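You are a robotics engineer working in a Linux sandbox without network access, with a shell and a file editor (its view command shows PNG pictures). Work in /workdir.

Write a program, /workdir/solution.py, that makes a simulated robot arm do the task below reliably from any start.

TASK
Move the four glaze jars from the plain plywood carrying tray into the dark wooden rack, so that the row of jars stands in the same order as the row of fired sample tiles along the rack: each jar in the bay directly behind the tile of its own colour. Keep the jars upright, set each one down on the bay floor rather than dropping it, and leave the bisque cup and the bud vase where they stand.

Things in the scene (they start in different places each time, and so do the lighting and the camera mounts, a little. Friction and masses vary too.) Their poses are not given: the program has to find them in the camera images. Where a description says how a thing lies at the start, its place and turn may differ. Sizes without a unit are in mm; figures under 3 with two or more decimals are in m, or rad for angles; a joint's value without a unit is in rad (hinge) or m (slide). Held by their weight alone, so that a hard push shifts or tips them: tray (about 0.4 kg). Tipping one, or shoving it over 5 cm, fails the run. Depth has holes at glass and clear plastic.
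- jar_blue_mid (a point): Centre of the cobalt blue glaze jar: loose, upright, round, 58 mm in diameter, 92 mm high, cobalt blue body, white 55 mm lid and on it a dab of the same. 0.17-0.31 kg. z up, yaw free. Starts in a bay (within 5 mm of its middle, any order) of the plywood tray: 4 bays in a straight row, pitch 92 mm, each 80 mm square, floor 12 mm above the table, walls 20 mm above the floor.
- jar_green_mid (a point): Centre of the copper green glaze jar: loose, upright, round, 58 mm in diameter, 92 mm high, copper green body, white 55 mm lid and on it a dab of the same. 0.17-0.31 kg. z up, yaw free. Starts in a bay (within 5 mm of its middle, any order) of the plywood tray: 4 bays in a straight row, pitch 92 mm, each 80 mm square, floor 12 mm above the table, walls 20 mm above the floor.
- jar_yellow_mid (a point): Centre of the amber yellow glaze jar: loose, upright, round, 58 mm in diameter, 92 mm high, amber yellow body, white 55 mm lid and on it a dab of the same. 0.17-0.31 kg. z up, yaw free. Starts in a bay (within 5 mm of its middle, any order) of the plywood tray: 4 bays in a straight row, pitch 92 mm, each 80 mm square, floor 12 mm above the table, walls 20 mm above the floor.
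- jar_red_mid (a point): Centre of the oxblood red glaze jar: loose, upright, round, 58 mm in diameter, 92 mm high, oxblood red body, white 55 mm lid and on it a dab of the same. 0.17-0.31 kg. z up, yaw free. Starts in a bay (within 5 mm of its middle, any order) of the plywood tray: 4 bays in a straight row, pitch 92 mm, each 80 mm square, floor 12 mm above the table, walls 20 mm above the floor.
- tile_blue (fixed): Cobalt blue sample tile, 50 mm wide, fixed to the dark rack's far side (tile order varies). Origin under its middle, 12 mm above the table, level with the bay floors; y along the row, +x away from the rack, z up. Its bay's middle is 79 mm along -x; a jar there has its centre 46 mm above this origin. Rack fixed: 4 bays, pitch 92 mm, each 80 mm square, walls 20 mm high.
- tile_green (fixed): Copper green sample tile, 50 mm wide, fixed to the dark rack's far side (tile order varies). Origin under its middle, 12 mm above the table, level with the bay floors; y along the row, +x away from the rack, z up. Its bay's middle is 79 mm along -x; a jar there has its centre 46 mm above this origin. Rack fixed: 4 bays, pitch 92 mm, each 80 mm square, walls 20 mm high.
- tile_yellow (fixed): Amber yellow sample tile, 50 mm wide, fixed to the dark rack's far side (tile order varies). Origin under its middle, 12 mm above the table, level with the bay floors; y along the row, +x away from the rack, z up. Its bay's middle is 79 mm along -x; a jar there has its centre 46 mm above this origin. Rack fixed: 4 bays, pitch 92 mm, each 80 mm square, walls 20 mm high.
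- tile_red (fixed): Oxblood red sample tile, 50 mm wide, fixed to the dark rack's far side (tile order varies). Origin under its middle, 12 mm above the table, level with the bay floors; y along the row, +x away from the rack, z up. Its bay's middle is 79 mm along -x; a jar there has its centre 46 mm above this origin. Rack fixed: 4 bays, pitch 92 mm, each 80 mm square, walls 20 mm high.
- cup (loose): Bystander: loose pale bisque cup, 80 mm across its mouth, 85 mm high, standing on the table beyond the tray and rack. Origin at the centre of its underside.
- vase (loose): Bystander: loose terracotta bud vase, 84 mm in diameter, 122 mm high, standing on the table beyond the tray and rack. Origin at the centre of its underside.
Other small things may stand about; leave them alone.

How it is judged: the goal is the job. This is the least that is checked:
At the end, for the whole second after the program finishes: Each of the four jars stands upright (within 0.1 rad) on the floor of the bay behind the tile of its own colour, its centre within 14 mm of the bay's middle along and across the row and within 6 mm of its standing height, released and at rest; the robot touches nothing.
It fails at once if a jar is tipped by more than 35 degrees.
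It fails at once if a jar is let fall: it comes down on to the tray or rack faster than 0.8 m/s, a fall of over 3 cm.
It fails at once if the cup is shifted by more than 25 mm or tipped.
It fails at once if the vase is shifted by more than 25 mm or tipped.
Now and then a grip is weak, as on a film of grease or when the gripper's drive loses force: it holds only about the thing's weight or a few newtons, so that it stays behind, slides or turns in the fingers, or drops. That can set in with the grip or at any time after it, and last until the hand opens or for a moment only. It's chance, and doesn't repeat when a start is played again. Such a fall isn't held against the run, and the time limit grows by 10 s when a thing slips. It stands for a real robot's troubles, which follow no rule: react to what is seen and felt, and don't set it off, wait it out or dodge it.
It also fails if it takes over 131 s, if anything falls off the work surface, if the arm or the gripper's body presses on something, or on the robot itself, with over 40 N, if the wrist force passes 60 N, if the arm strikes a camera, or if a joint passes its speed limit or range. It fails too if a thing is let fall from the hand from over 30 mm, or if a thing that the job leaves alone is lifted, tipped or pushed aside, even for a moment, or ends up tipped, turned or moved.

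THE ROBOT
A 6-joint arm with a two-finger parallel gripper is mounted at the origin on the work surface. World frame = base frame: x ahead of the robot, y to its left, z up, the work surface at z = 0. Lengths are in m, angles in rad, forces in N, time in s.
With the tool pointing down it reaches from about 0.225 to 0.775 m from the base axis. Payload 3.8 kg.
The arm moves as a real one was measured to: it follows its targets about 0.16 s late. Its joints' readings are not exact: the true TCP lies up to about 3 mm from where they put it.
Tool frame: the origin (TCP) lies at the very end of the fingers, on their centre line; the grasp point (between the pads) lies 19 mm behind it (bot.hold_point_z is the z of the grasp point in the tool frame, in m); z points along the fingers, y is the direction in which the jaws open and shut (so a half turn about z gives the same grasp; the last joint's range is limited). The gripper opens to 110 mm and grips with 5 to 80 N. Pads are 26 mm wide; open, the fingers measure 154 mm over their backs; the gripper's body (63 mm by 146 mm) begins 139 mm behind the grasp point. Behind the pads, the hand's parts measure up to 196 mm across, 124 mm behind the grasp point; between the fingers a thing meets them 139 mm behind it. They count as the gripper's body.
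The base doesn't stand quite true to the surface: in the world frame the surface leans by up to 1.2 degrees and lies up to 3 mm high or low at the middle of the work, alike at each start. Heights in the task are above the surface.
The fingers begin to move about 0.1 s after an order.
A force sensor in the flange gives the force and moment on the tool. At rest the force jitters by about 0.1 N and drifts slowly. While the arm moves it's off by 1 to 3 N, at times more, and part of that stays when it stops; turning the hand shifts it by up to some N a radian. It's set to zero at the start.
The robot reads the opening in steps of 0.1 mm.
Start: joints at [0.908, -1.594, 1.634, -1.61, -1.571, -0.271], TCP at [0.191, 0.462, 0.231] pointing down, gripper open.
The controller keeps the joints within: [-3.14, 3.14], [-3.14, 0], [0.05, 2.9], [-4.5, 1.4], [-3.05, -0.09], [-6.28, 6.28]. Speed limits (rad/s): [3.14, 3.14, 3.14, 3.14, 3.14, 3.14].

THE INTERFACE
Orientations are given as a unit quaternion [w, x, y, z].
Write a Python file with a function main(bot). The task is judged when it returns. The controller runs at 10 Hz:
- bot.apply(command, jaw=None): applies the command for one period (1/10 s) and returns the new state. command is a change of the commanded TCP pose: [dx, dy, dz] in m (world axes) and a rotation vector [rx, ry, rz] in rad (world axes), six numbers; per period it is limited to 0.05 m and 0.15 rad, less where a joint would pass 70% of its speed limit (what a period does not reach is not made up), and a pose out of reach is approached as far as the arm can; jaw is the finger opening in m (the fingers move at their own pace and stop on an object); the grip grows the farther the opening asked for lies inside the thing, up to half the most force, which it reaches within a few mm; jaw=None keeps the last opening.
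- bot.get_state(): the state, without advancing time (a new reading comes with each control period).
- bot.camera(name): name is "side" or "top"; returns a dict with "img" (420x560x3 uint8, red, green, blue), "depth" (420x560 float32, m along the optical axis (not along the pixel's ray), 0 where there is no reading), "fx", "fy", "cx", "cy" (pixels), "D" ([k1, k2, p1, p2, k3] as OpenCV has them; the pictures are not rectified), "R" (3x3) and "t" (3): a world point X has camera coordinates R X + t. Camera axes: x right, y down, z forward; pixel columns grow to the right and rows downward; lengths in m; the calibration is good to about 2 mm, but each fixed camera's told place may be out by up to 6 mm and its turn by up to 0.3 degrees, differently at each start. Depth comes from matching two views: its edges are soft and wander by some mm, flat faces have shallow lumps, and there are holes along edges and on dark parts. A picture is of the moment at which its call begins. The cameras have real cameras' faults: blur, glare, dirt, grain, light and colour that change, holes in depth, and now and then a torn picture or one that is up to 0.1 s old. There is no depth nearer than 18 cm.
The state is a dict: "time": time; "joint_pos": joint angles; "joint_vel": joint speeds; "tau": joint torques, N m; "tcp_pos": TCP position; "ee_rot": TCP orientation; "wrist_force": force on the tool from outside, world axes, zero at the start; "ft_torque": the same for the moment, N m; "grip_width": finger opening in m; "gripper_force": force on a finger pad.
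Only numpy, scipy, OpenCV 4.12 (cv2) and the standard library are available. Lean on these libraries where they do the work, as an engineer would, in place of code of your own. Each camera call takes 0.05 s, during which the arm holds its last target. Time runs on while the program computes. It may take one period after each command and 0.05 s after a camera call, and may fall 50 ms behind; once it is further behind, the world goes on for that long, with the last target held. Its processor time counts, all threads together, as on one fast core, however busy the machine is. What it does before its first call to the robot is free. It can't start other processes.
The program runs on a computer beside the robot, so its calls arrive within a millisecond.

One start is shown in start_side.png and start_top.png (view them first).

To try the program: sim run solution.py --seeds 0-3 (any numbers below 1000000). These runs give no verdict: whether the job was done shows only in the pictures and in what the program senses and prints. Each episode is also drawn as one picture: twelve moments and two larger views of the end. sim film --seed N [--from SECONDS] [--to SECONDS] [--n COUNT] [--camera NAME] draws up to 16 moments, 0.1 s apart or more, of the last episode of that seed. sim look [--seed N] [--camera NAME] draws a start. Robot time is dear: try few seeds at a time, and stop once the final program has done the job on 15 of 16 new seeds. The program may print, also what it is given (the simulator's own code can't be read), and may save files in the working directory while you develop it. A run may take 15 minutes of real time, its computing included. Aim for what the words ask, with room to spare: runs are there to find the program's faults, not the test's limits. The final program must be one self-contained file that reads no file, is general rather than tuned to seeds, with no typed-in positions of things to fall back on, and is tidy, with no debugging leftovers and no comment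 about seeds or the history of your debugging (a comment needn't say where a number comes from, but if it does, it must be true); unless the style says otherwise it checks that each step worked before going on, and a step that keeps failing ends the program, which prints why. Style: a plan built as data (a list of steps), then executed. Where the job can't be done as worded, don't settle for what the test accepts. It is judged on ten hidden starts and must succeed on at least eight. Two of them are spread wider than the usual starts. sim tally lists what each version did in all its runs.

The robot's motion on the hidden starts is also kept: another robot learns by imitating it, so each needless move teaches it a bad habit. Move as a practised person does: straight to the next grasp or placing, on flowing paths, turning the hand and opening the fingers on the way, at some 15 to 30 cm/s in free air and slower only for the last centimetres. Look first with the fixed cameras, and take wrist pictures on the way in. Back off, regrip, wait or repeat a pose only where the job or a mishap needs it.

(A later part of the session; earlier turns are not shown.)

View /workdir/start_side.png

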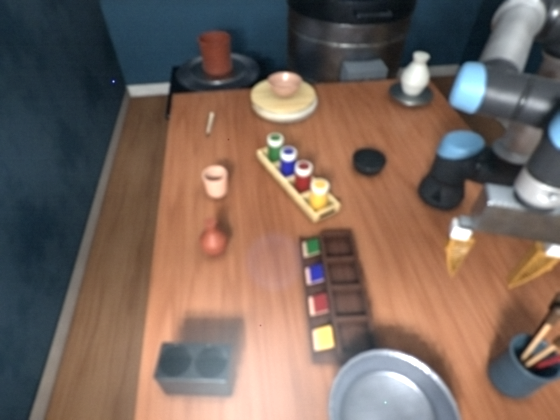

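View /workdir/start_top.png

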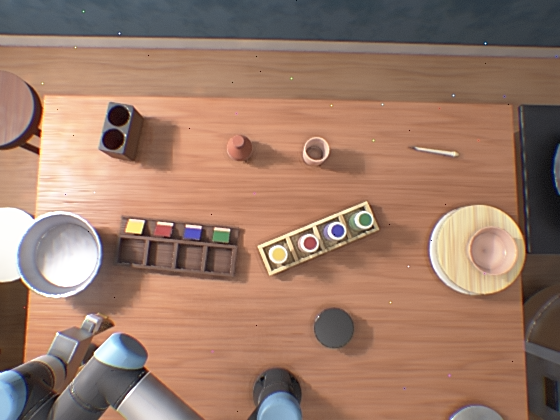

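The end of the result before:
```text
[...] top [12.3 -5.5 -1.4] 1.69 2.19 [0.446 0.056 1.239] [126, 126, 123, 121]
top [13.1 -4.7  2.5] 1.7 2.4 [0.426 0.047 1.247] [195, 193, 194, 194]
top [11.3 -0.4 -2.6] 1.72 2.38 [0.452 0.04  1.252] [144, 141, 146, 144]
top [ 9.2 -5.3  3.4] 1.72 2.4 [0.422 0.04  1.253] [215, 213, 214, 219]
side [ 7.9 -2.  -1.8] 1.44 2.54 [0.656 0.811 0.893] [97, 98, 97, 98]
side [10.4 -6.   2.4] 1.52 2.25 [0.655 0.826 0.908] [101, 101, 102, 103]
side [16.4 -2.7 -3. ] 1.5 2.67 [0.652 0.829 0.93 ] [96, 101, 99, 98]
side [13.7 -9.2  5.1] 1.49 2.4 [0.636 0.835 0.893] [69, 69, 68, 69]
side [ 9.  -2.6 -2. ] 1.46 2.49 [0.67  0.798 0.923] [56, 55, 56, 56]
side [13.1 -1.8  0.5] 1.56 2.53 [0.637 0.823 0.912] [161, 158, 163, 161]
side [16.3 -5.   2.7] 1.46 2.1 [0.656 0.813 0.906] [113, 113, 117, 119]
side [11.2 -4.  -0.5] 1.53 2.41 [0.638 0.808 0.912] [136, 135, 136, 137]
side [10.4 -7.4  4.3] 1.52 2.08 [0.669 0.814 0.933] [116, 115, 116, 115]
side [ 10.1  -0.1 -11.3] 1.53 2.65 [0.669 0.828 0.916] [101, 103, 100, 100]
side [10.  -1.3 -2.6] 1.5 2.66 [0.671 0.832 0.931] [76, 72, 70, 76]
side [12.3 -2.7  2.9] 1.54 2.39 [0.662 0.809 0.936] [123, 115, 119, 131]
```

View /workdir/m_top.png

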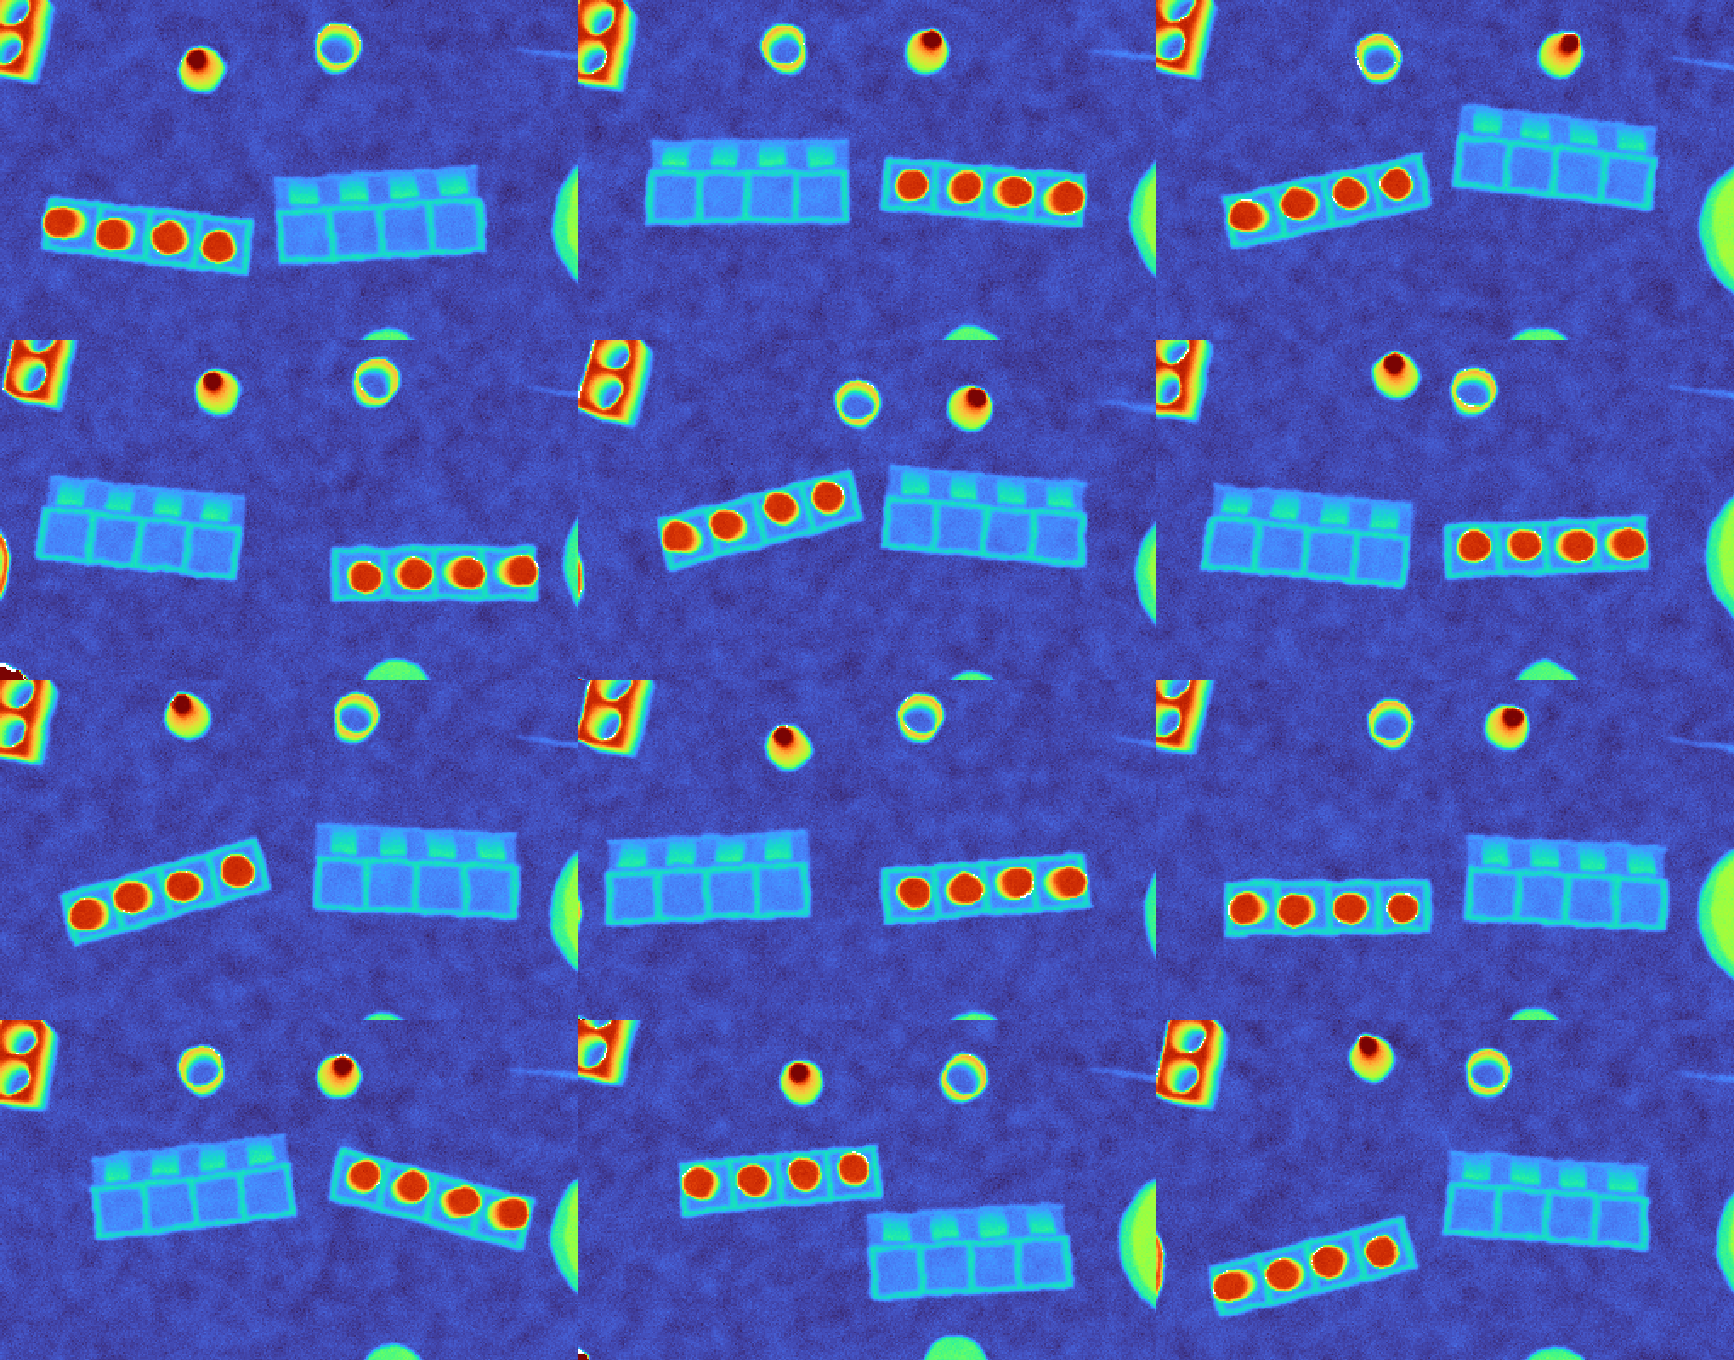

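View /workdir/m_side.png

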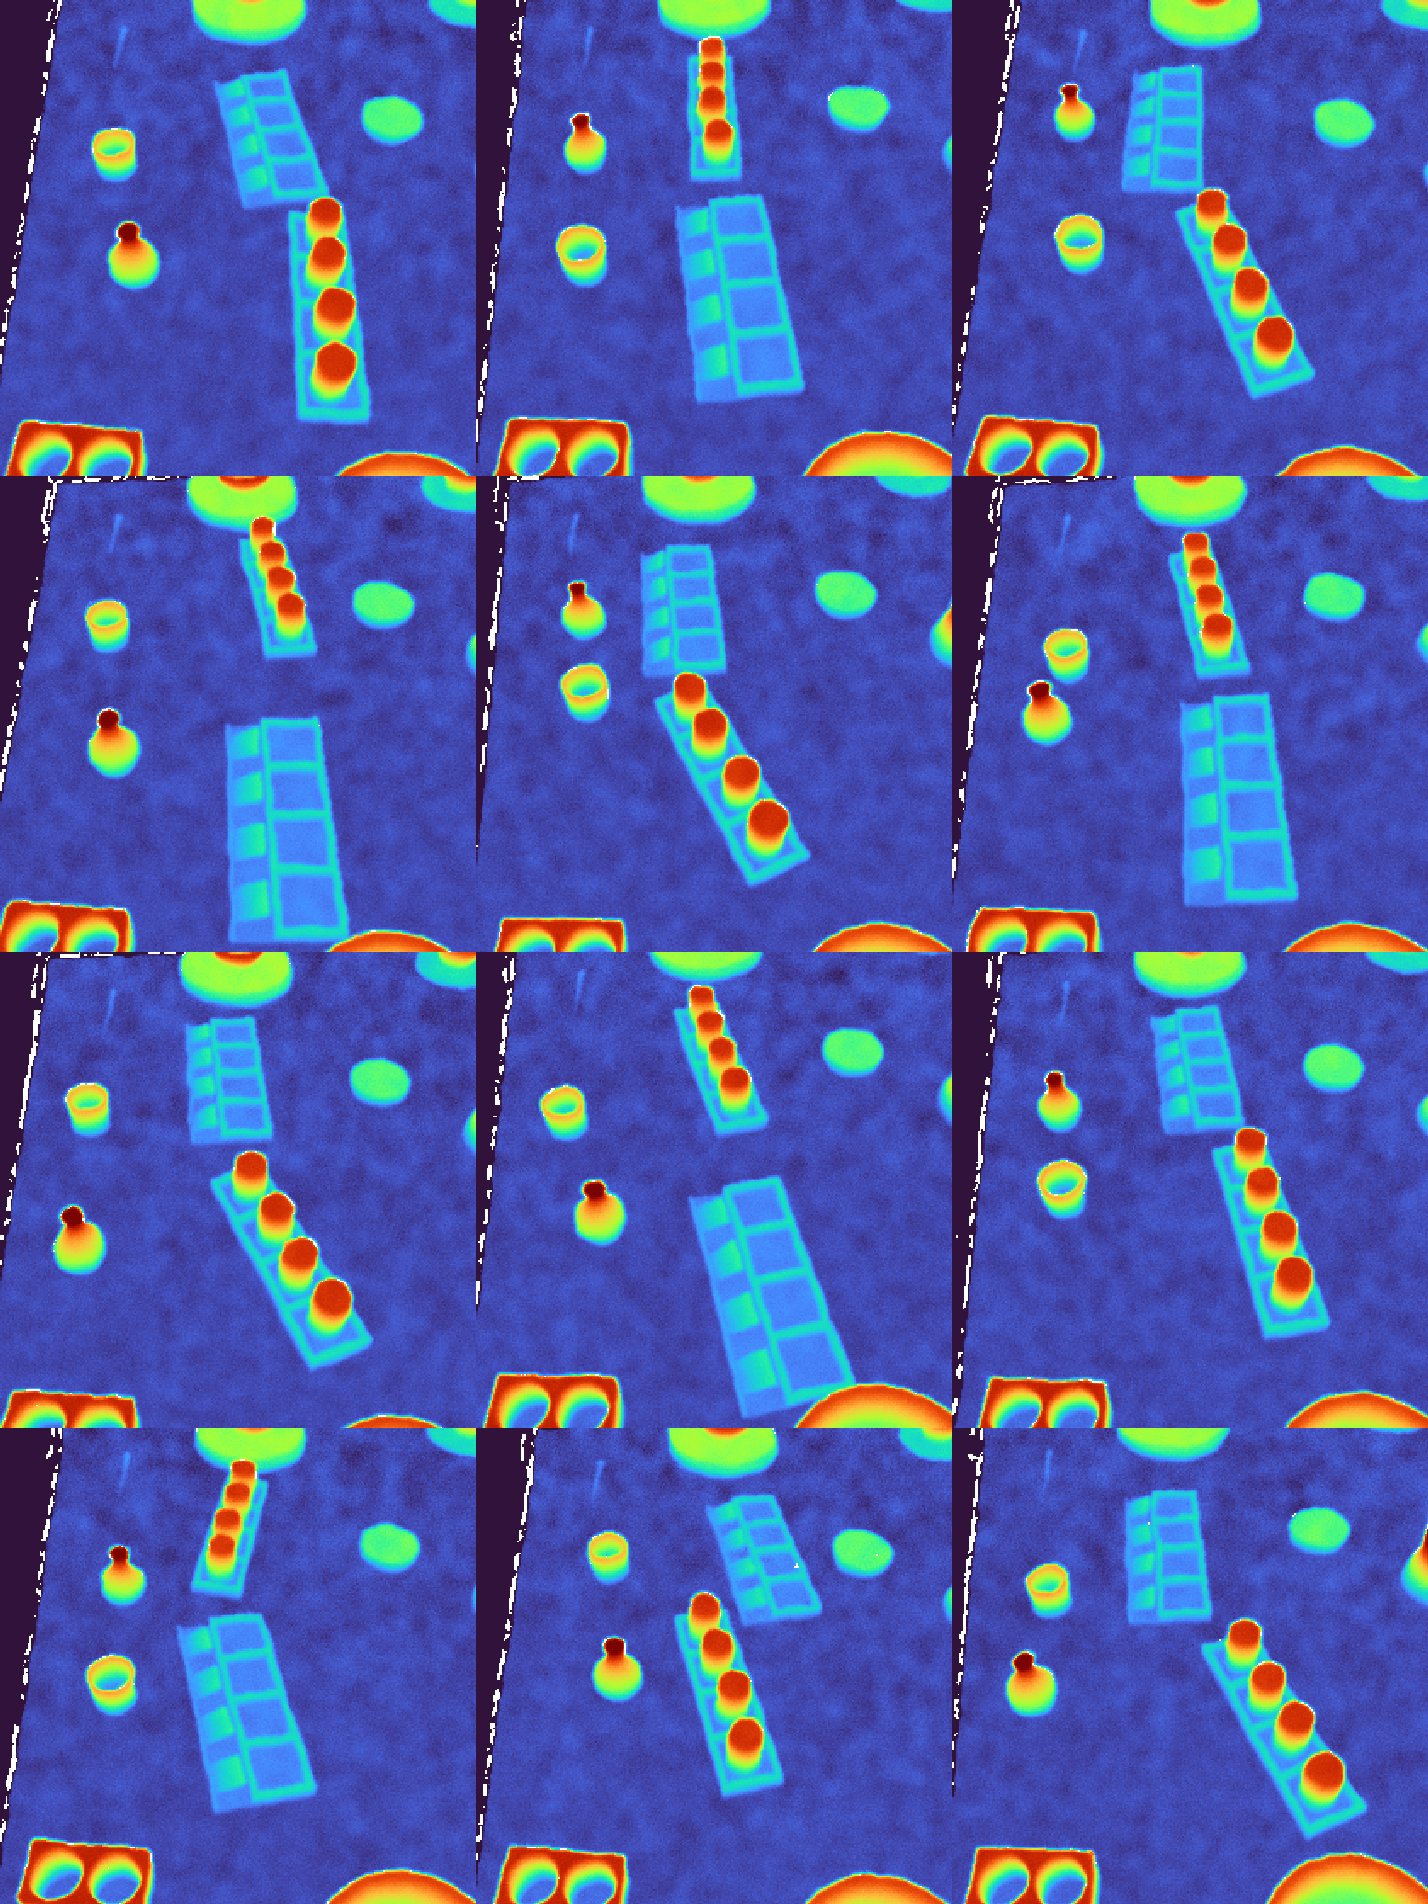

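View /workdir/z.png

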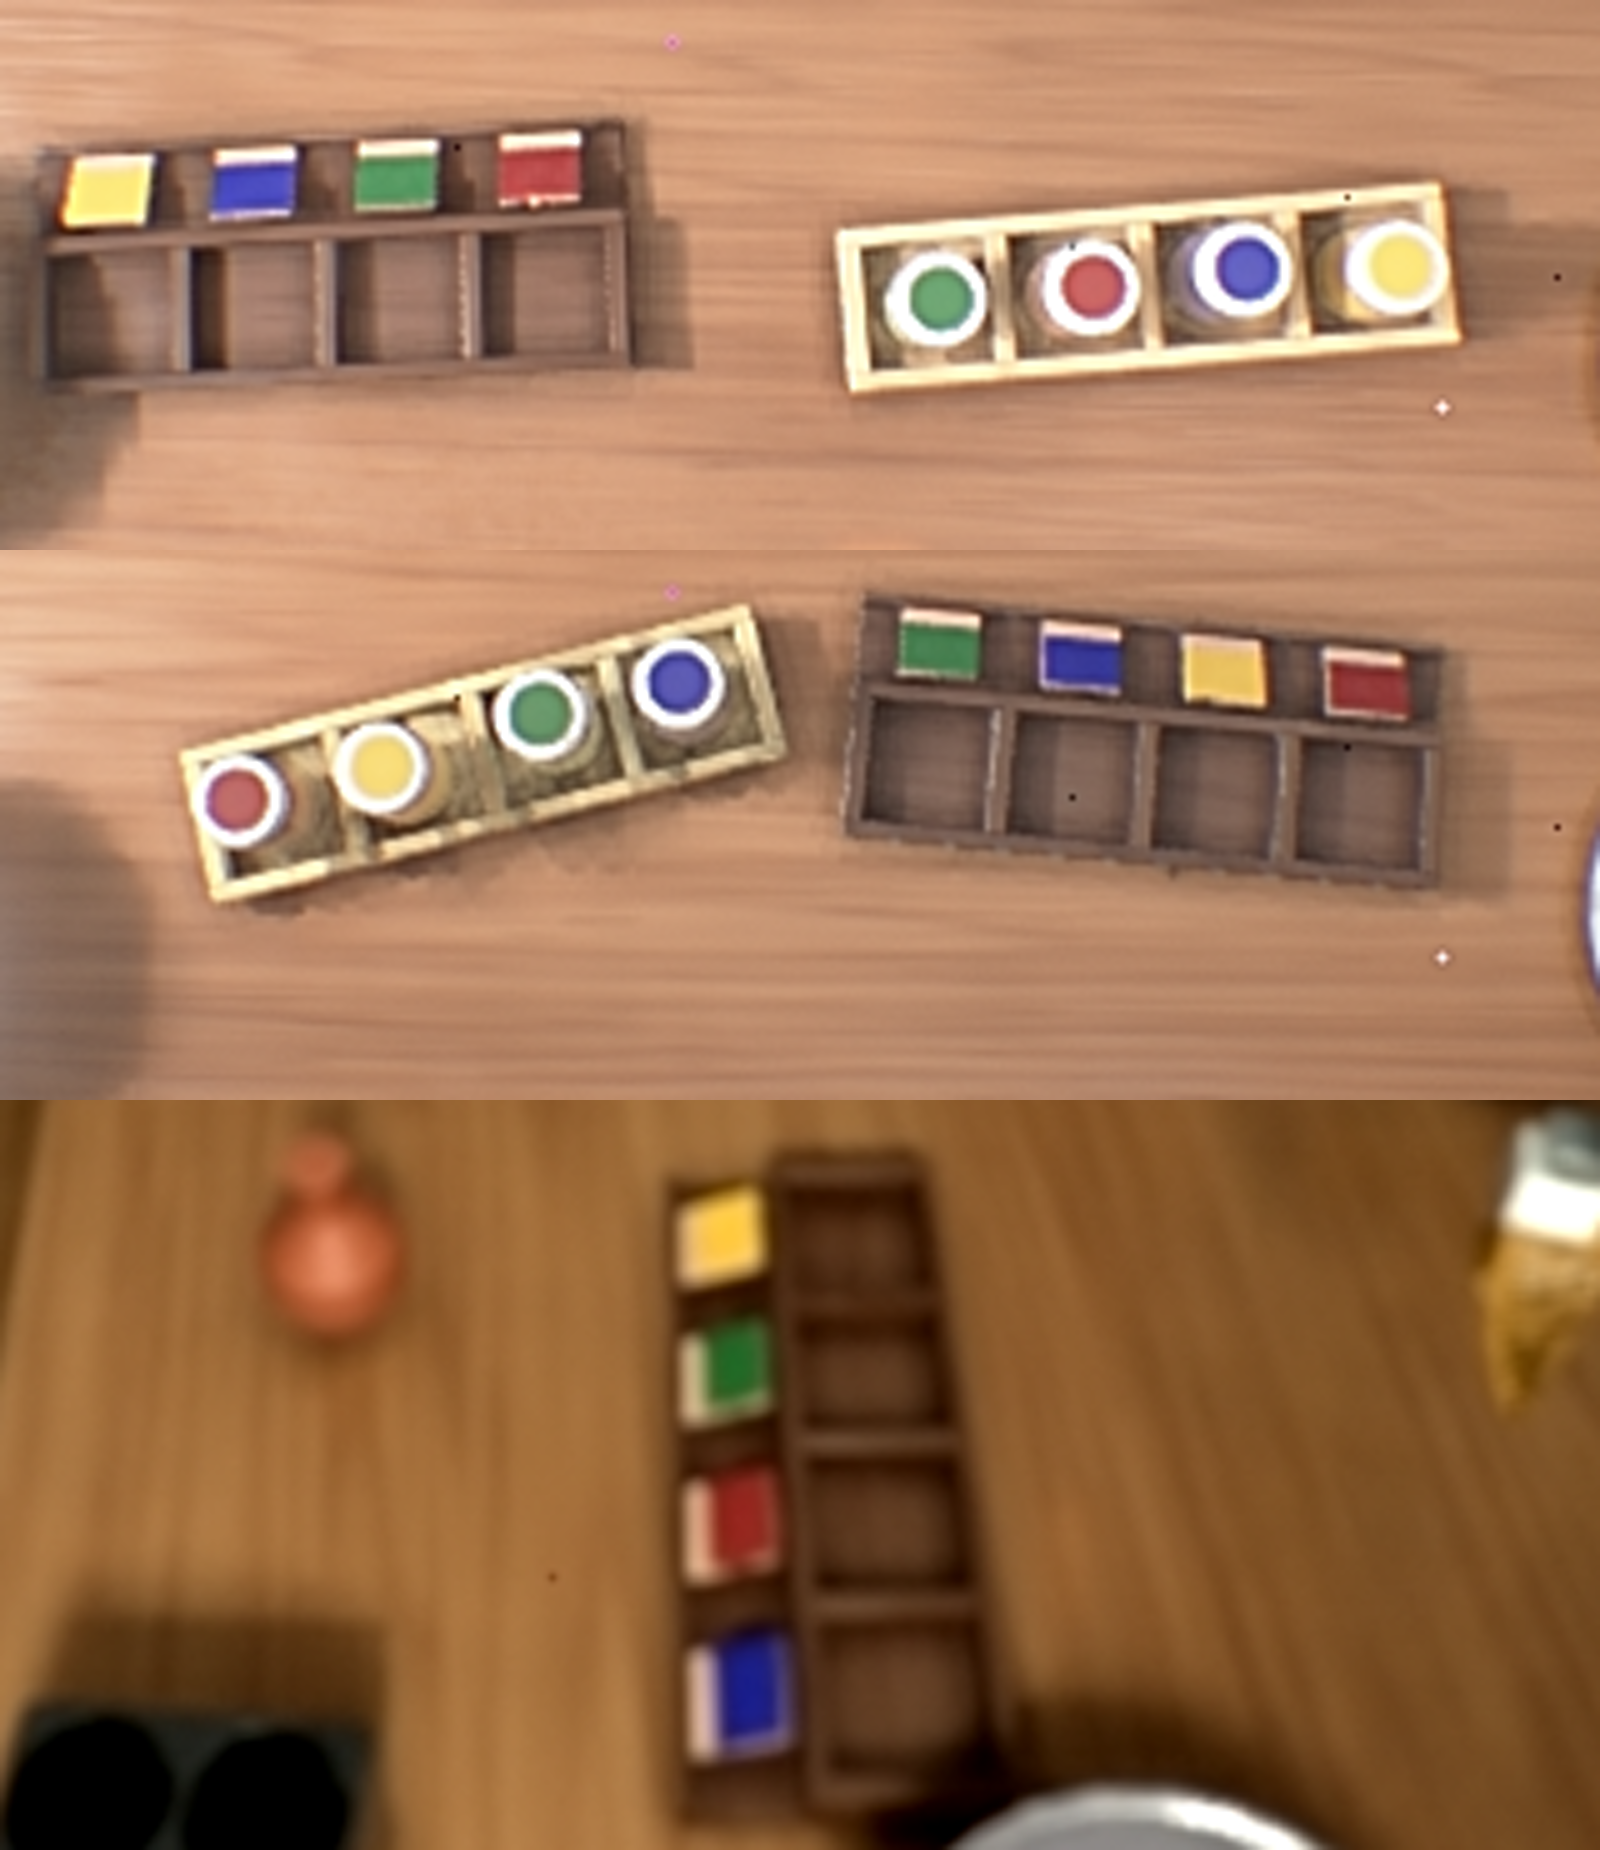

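```bash
cd /workdir; cat > p1.py <<'E'
import pickle,numpy as np,cv2,warnings,time
from scipy.optimize import least_squares
from scipy import ndimage
warnings.simplefilter('ignore')
D=[pickle.load(open(f'data/s{i}.pkl','rb')) for i in range(12)]
def cloud(fr):
    c=fr[0]; d=np.stack([f['depth'] for f in fr]); d[d==0]=np.nan; d=np.nanmedian(d,0)
    K=np.array([[c['fx'],0,c['cx']],[0,c['fy'],c['cy']],[0,0,1]])
    uv=np.stack(np.meshgrid(np.arange(560.),np.arange(420.)),-1).reshape(-1,1,2)
    r=cv2.undistortPoints(uv,K,np.array(c['D'])).reshape(420,560,2)
    P=(np.dstack([r*d[...,None],d])-c['t'])@np.array(c['R']); P=P[np.isfinite(d)]
    Q=P[(P[...,0]>.15)&(P[...,0]<.8)&(abs(P[...,1])<.55)&(abs(P[...,2])<.03)]
    for th in(.03,.01,.005,.004):
        A=np.c_[Q[:,0]-.5,Q[:,1],np.ones(len(Q))]; co=np.linalg.lstsq(A,Q[:,2],rcond=None)[0]; r=Q[:,2]-A@co; Q=Q[abs(r)<th]
    P[:,2]-=co[0]*(P[...,0]-.5)+co[1]*P[...,1]+co[2]
    return P,co
O=np.array([.1,-.7]);C=.004;S=(200,350)
def hm(P):
    ij=np.round((P[:,:2]-O)/C).astype(int); m=((ij>=0)&(ij<S)).all(1); H=np.full(S,-1,'f4'); np.maximum.at(H,tuple(ij[m].T),P[m,2].astype('f4'))
    return H[tuple(ndimage.distance_transform_edt(H==-1,return_distances=False,return_indices=True))]
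def loc(P,p):
    c,s=np.cos(p[2]),np.sin(p[2]); d=P[...,:2]-p[:2]; return d[...,0]*c+d[...,1]*s,-d[...,0]*s+d[...,1]*c
def corner(a,b): return np.hypot(np.maximum(a,0),np.maximum(b,0))+np.minimum(np.maximum(a,b),0)
def sdf(p,P):
    u,v=loc(P,p); w=abs(abs(v)-.092)-.046
    outer=corner(abs(u)-.051,abs(v)-.189); bay=corner(abs(u)-.04,abs(w)-.04)
    return np.minimum(np.minimum(corner(np.maximum(outer,-bay),P[:,2]-.032),corner(outer,P[:,2]-.012)),P[:,2])
def rh(u,v):
    w=abs(abs(v)-.092)-.046; h=np.zeros(u.shape,'f4'); i=abs(v)<.19
    h[i&(u>0)&(u<.108)]=.012; h[i&(abs(u)<.052)]=.03; h[(abs(u)<.04)&(abs(w)<.04)]=.012; h[(abs(u-.079)<.02)&(abs(w)<.025)]=.028; return h
acc={'top':[],'side':[]};jac={'top':[],'side':[]}
for d in D:
    P={};co={}
    for n in acc: P[n],co[n]=cloud(d[n])
    t=time.time();H=hm(P['top']); best=(-1,)
    g=np.stack(np.mgrid[-55:56,-55:56],-1)*C
    for a in np.radians(np.arange(-60,61,4)):
        r=cv2.matchTemplate(np.clip(H,0,.06),rh(*loc(g,np.array([0,0,a]))),cv2.TM_SQDIFF,mask=((lambda u,v:(abs(u-.028)<.095)&(abs(v)<.2))(*loc(g,np.array([0,0,a])))).astype('f4'))
        mn,_,l,_=cv2.minMaxLoc(r)
        if best[0]<0 or mn<best[0]: best=(mn,np.r_[O+(np.array(l[::-1])+55)*C,a])
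    t=time.time()-t;R={};B={}
    for n in acc:
        p=best[1]
        for k in range(2):
            u,v=loc(P[n],p); Q=P[n][(u>-.07)&(u<.046)&(abs(v)<.2)&(P[n][:,2]<.04)]
            p=least_squares(sdf,p,args=(Q,),loss='soft_l1',f_scale=.003,x_scale=[1,1,5]).x
        R[n]=p; acc[n].append(np.c_[np.c_[loc(P[n],p)],P[n][:,2]])
        Q=P[n][(np.hypot(*P[n][:,:2].T)<.11)&(P[n][:,2]>.03)&(P[n][:,2]<.08)]
        B[n]=least_squares(lambda c:np.hypot(*(Q[:,:2]-c[:2]).T)-.062,[0,0],loss='soft_l1',f_scale=.002).x
    lab,k=ndimage.label(abs(H-.104)<.012);J=[]
    for i in range(1,k+1):
        ij=np.argwhere(lab==i)
        if 90<len(ij)<220 and ij.std(0).max()<4.5:
            r=[]
            for n in acc:
                c=O+ij.mean(0)*C
                for _ in range(2):
                    Q=P[n][(np.hypot(*(P[n][:,:2]-c).T)<.042)&(P[n][:,2]>.045)]
                    c=least_squares(lambda c:corner(np.hypot(*(Q[:,:2]-c).T)-.0285,Q[:,2]-.104),c,loss='soft_l1',f_scale=.003).x
                r.append(c); jac[n].append(P[n]-np.r_[c,0])
            J.append(np.round((r[1]-r[0])*1e3,1).tolist())
    print(round(best[0],2),round(t,2),R['top'].round(3),'rack',((R['side']-R['top'])*1e3).round(1),'base',(B['top']*1e3).round(1),(B['side']*1e3).round(1),J)
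out=[]
for n in acc:
    A=np.vstack(acc[n]); im=np.zeros((900,1600,3),'u1')
    def pl(x,z,y0,s=4000):
        X=(800+x*s).astype(int);Y=(y0-z*s).astype(int);m=(X>=0)&(X<1600)&(Y>=0)&(Y<900);im[Y[m],X[m]]=255
    m=(abs(abs(abs(A[:,1])-.092)-.046)<.018)&(A[:,2]<.045)&(A[:,2]>-.01); pl(A[m,0],A[m,2],190)
    m=(abs(A[:,0])<.03)&(A[:,2]<.045)&(A[:,2]>-.01); pl(A[m,1],A[m,2],390)
    A=np.vstack(jac[n]); m=(abs(A[:,1])<.008)&(abs(A[:,0])<.07); pl(A[m,0]-.1,A[m,2],870); m=(abs(A[:,0])<.008)&(abs(A[:,1])<.06); pl(A[m,1]+.1,A[m,2],870)
    im[:,::80,2]=200;out.append(im)
cv2.imwrite('z.png',np.vstack(out))
E
python3 p1.py
```

View /workdir/z.png

```text
0.17 0.19 [ 0.448 -0.164  0.05 ] rack [-7.7 -0.1  0.8] base [8.6 2.5] [0.2 3.7] [[-7.5, -4.8], [-7.4, -2.2], [-7.3, -3.1], [-8.4, -2.4]]
0.2 0.15 [ 0.51   0.243 -0.014] rack [  3.6   0.6 -23.7] base [-3.3  7.8] [1.5 2.2] [[5.4, -6.0], [1.8, -8.2], [6.1, -5.7], [2.1, -7.6]]
0.24 0.15 [ 0.564 -0.208 -0.108] rack [ 1.1  3.7 -0.6] base [7.8 1. ] [6.6 5.3] [[0.8, -0.6], [-0.6, 2.2], [0.6, 1.2], [0.5, -0.4]]
0.2 0.15 [ 0.473  0.311 -0.082] rack [-1.8  4.3 -3.9] base [ 5.5 -3.2] [1.3 5.9] [[-1.4, 8.0], [-0.8, 7.0], [-1.3, 6.3], [-1.3, 7.9]]
0.17 0.15 [ 0.529 -0.197 -0.082] rack [-0.  -5.7  1.8] base [1.1 4.7] [ 0.6 -0.3] [[-1.1, -7.3], [-3.3, -9.3], [-2.9, -7.8], [-4.2, -4.9]]
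0.22 0.15 [ 0.477  0.266 -0.114] rack [-1.2  0.9 10. ] base [2.5 2.4] [3.4 3.7] [[3.7, 1.6], [1.7, 0.9], [0.9, 1.8], [0.9, 1.2]]
0.22 0.15 [ 0.498 -0.236 -0.04 ] rack [-0.7  8.9 -8.6] base [ 0.6 -1.2] [ 1.4 10.2] [[1.8, 2.1], [2.3, 1.0], [0.7, 5.0], [1.2, 6.3]]
0.21 0.15 [0.471 0.323 0.078] rack [-1.8  2.5 -0.5] base [ 4.9 -3. ] [0.8 3.6] [[-1.7, 1.8], [-1.8, 1.9], [-2.7, 0.8], [-1.5, 2.4]]
0.24 0.15 [ 0.471 -0.239 -0.034] rack [-3.9  0.6  1.1] base [ 1.5 -3.2] [-4. -3.] [[-5.2, -4.1], [-4.1, -5.7], [-3.0, -2.4], [-4.5, -2.0]]
0.22 0.15 [0.551 0.191 0.098] rack [-8.2 -1.   1.5] base [9.4 3. ] [0.1 1.4] [[-3.7, -3.2], [-3.3, -3.9], [-3.7, -2.1], [-7.1, -3.5]]
0.19 0.15 [ 0.397 -0.199  0.083] rack [-2.5  3.  -2.3] base [4.6 4. ] [-0.4  8.3] [[-3.5, 0.7], [-5.7, 2.6], [-3.2, 3.8], [-2.9, 3.0]]
0.2 0.15 [ 0.507 -0.167 -0.087] rack [11.3 -2.   0.5] base [-2.3 -1.3] [ 6.6 -0.6] [[11.2, -3.2], [9.7, -3.9], [10.3, -4.3], [11.7, -4.8]]
```

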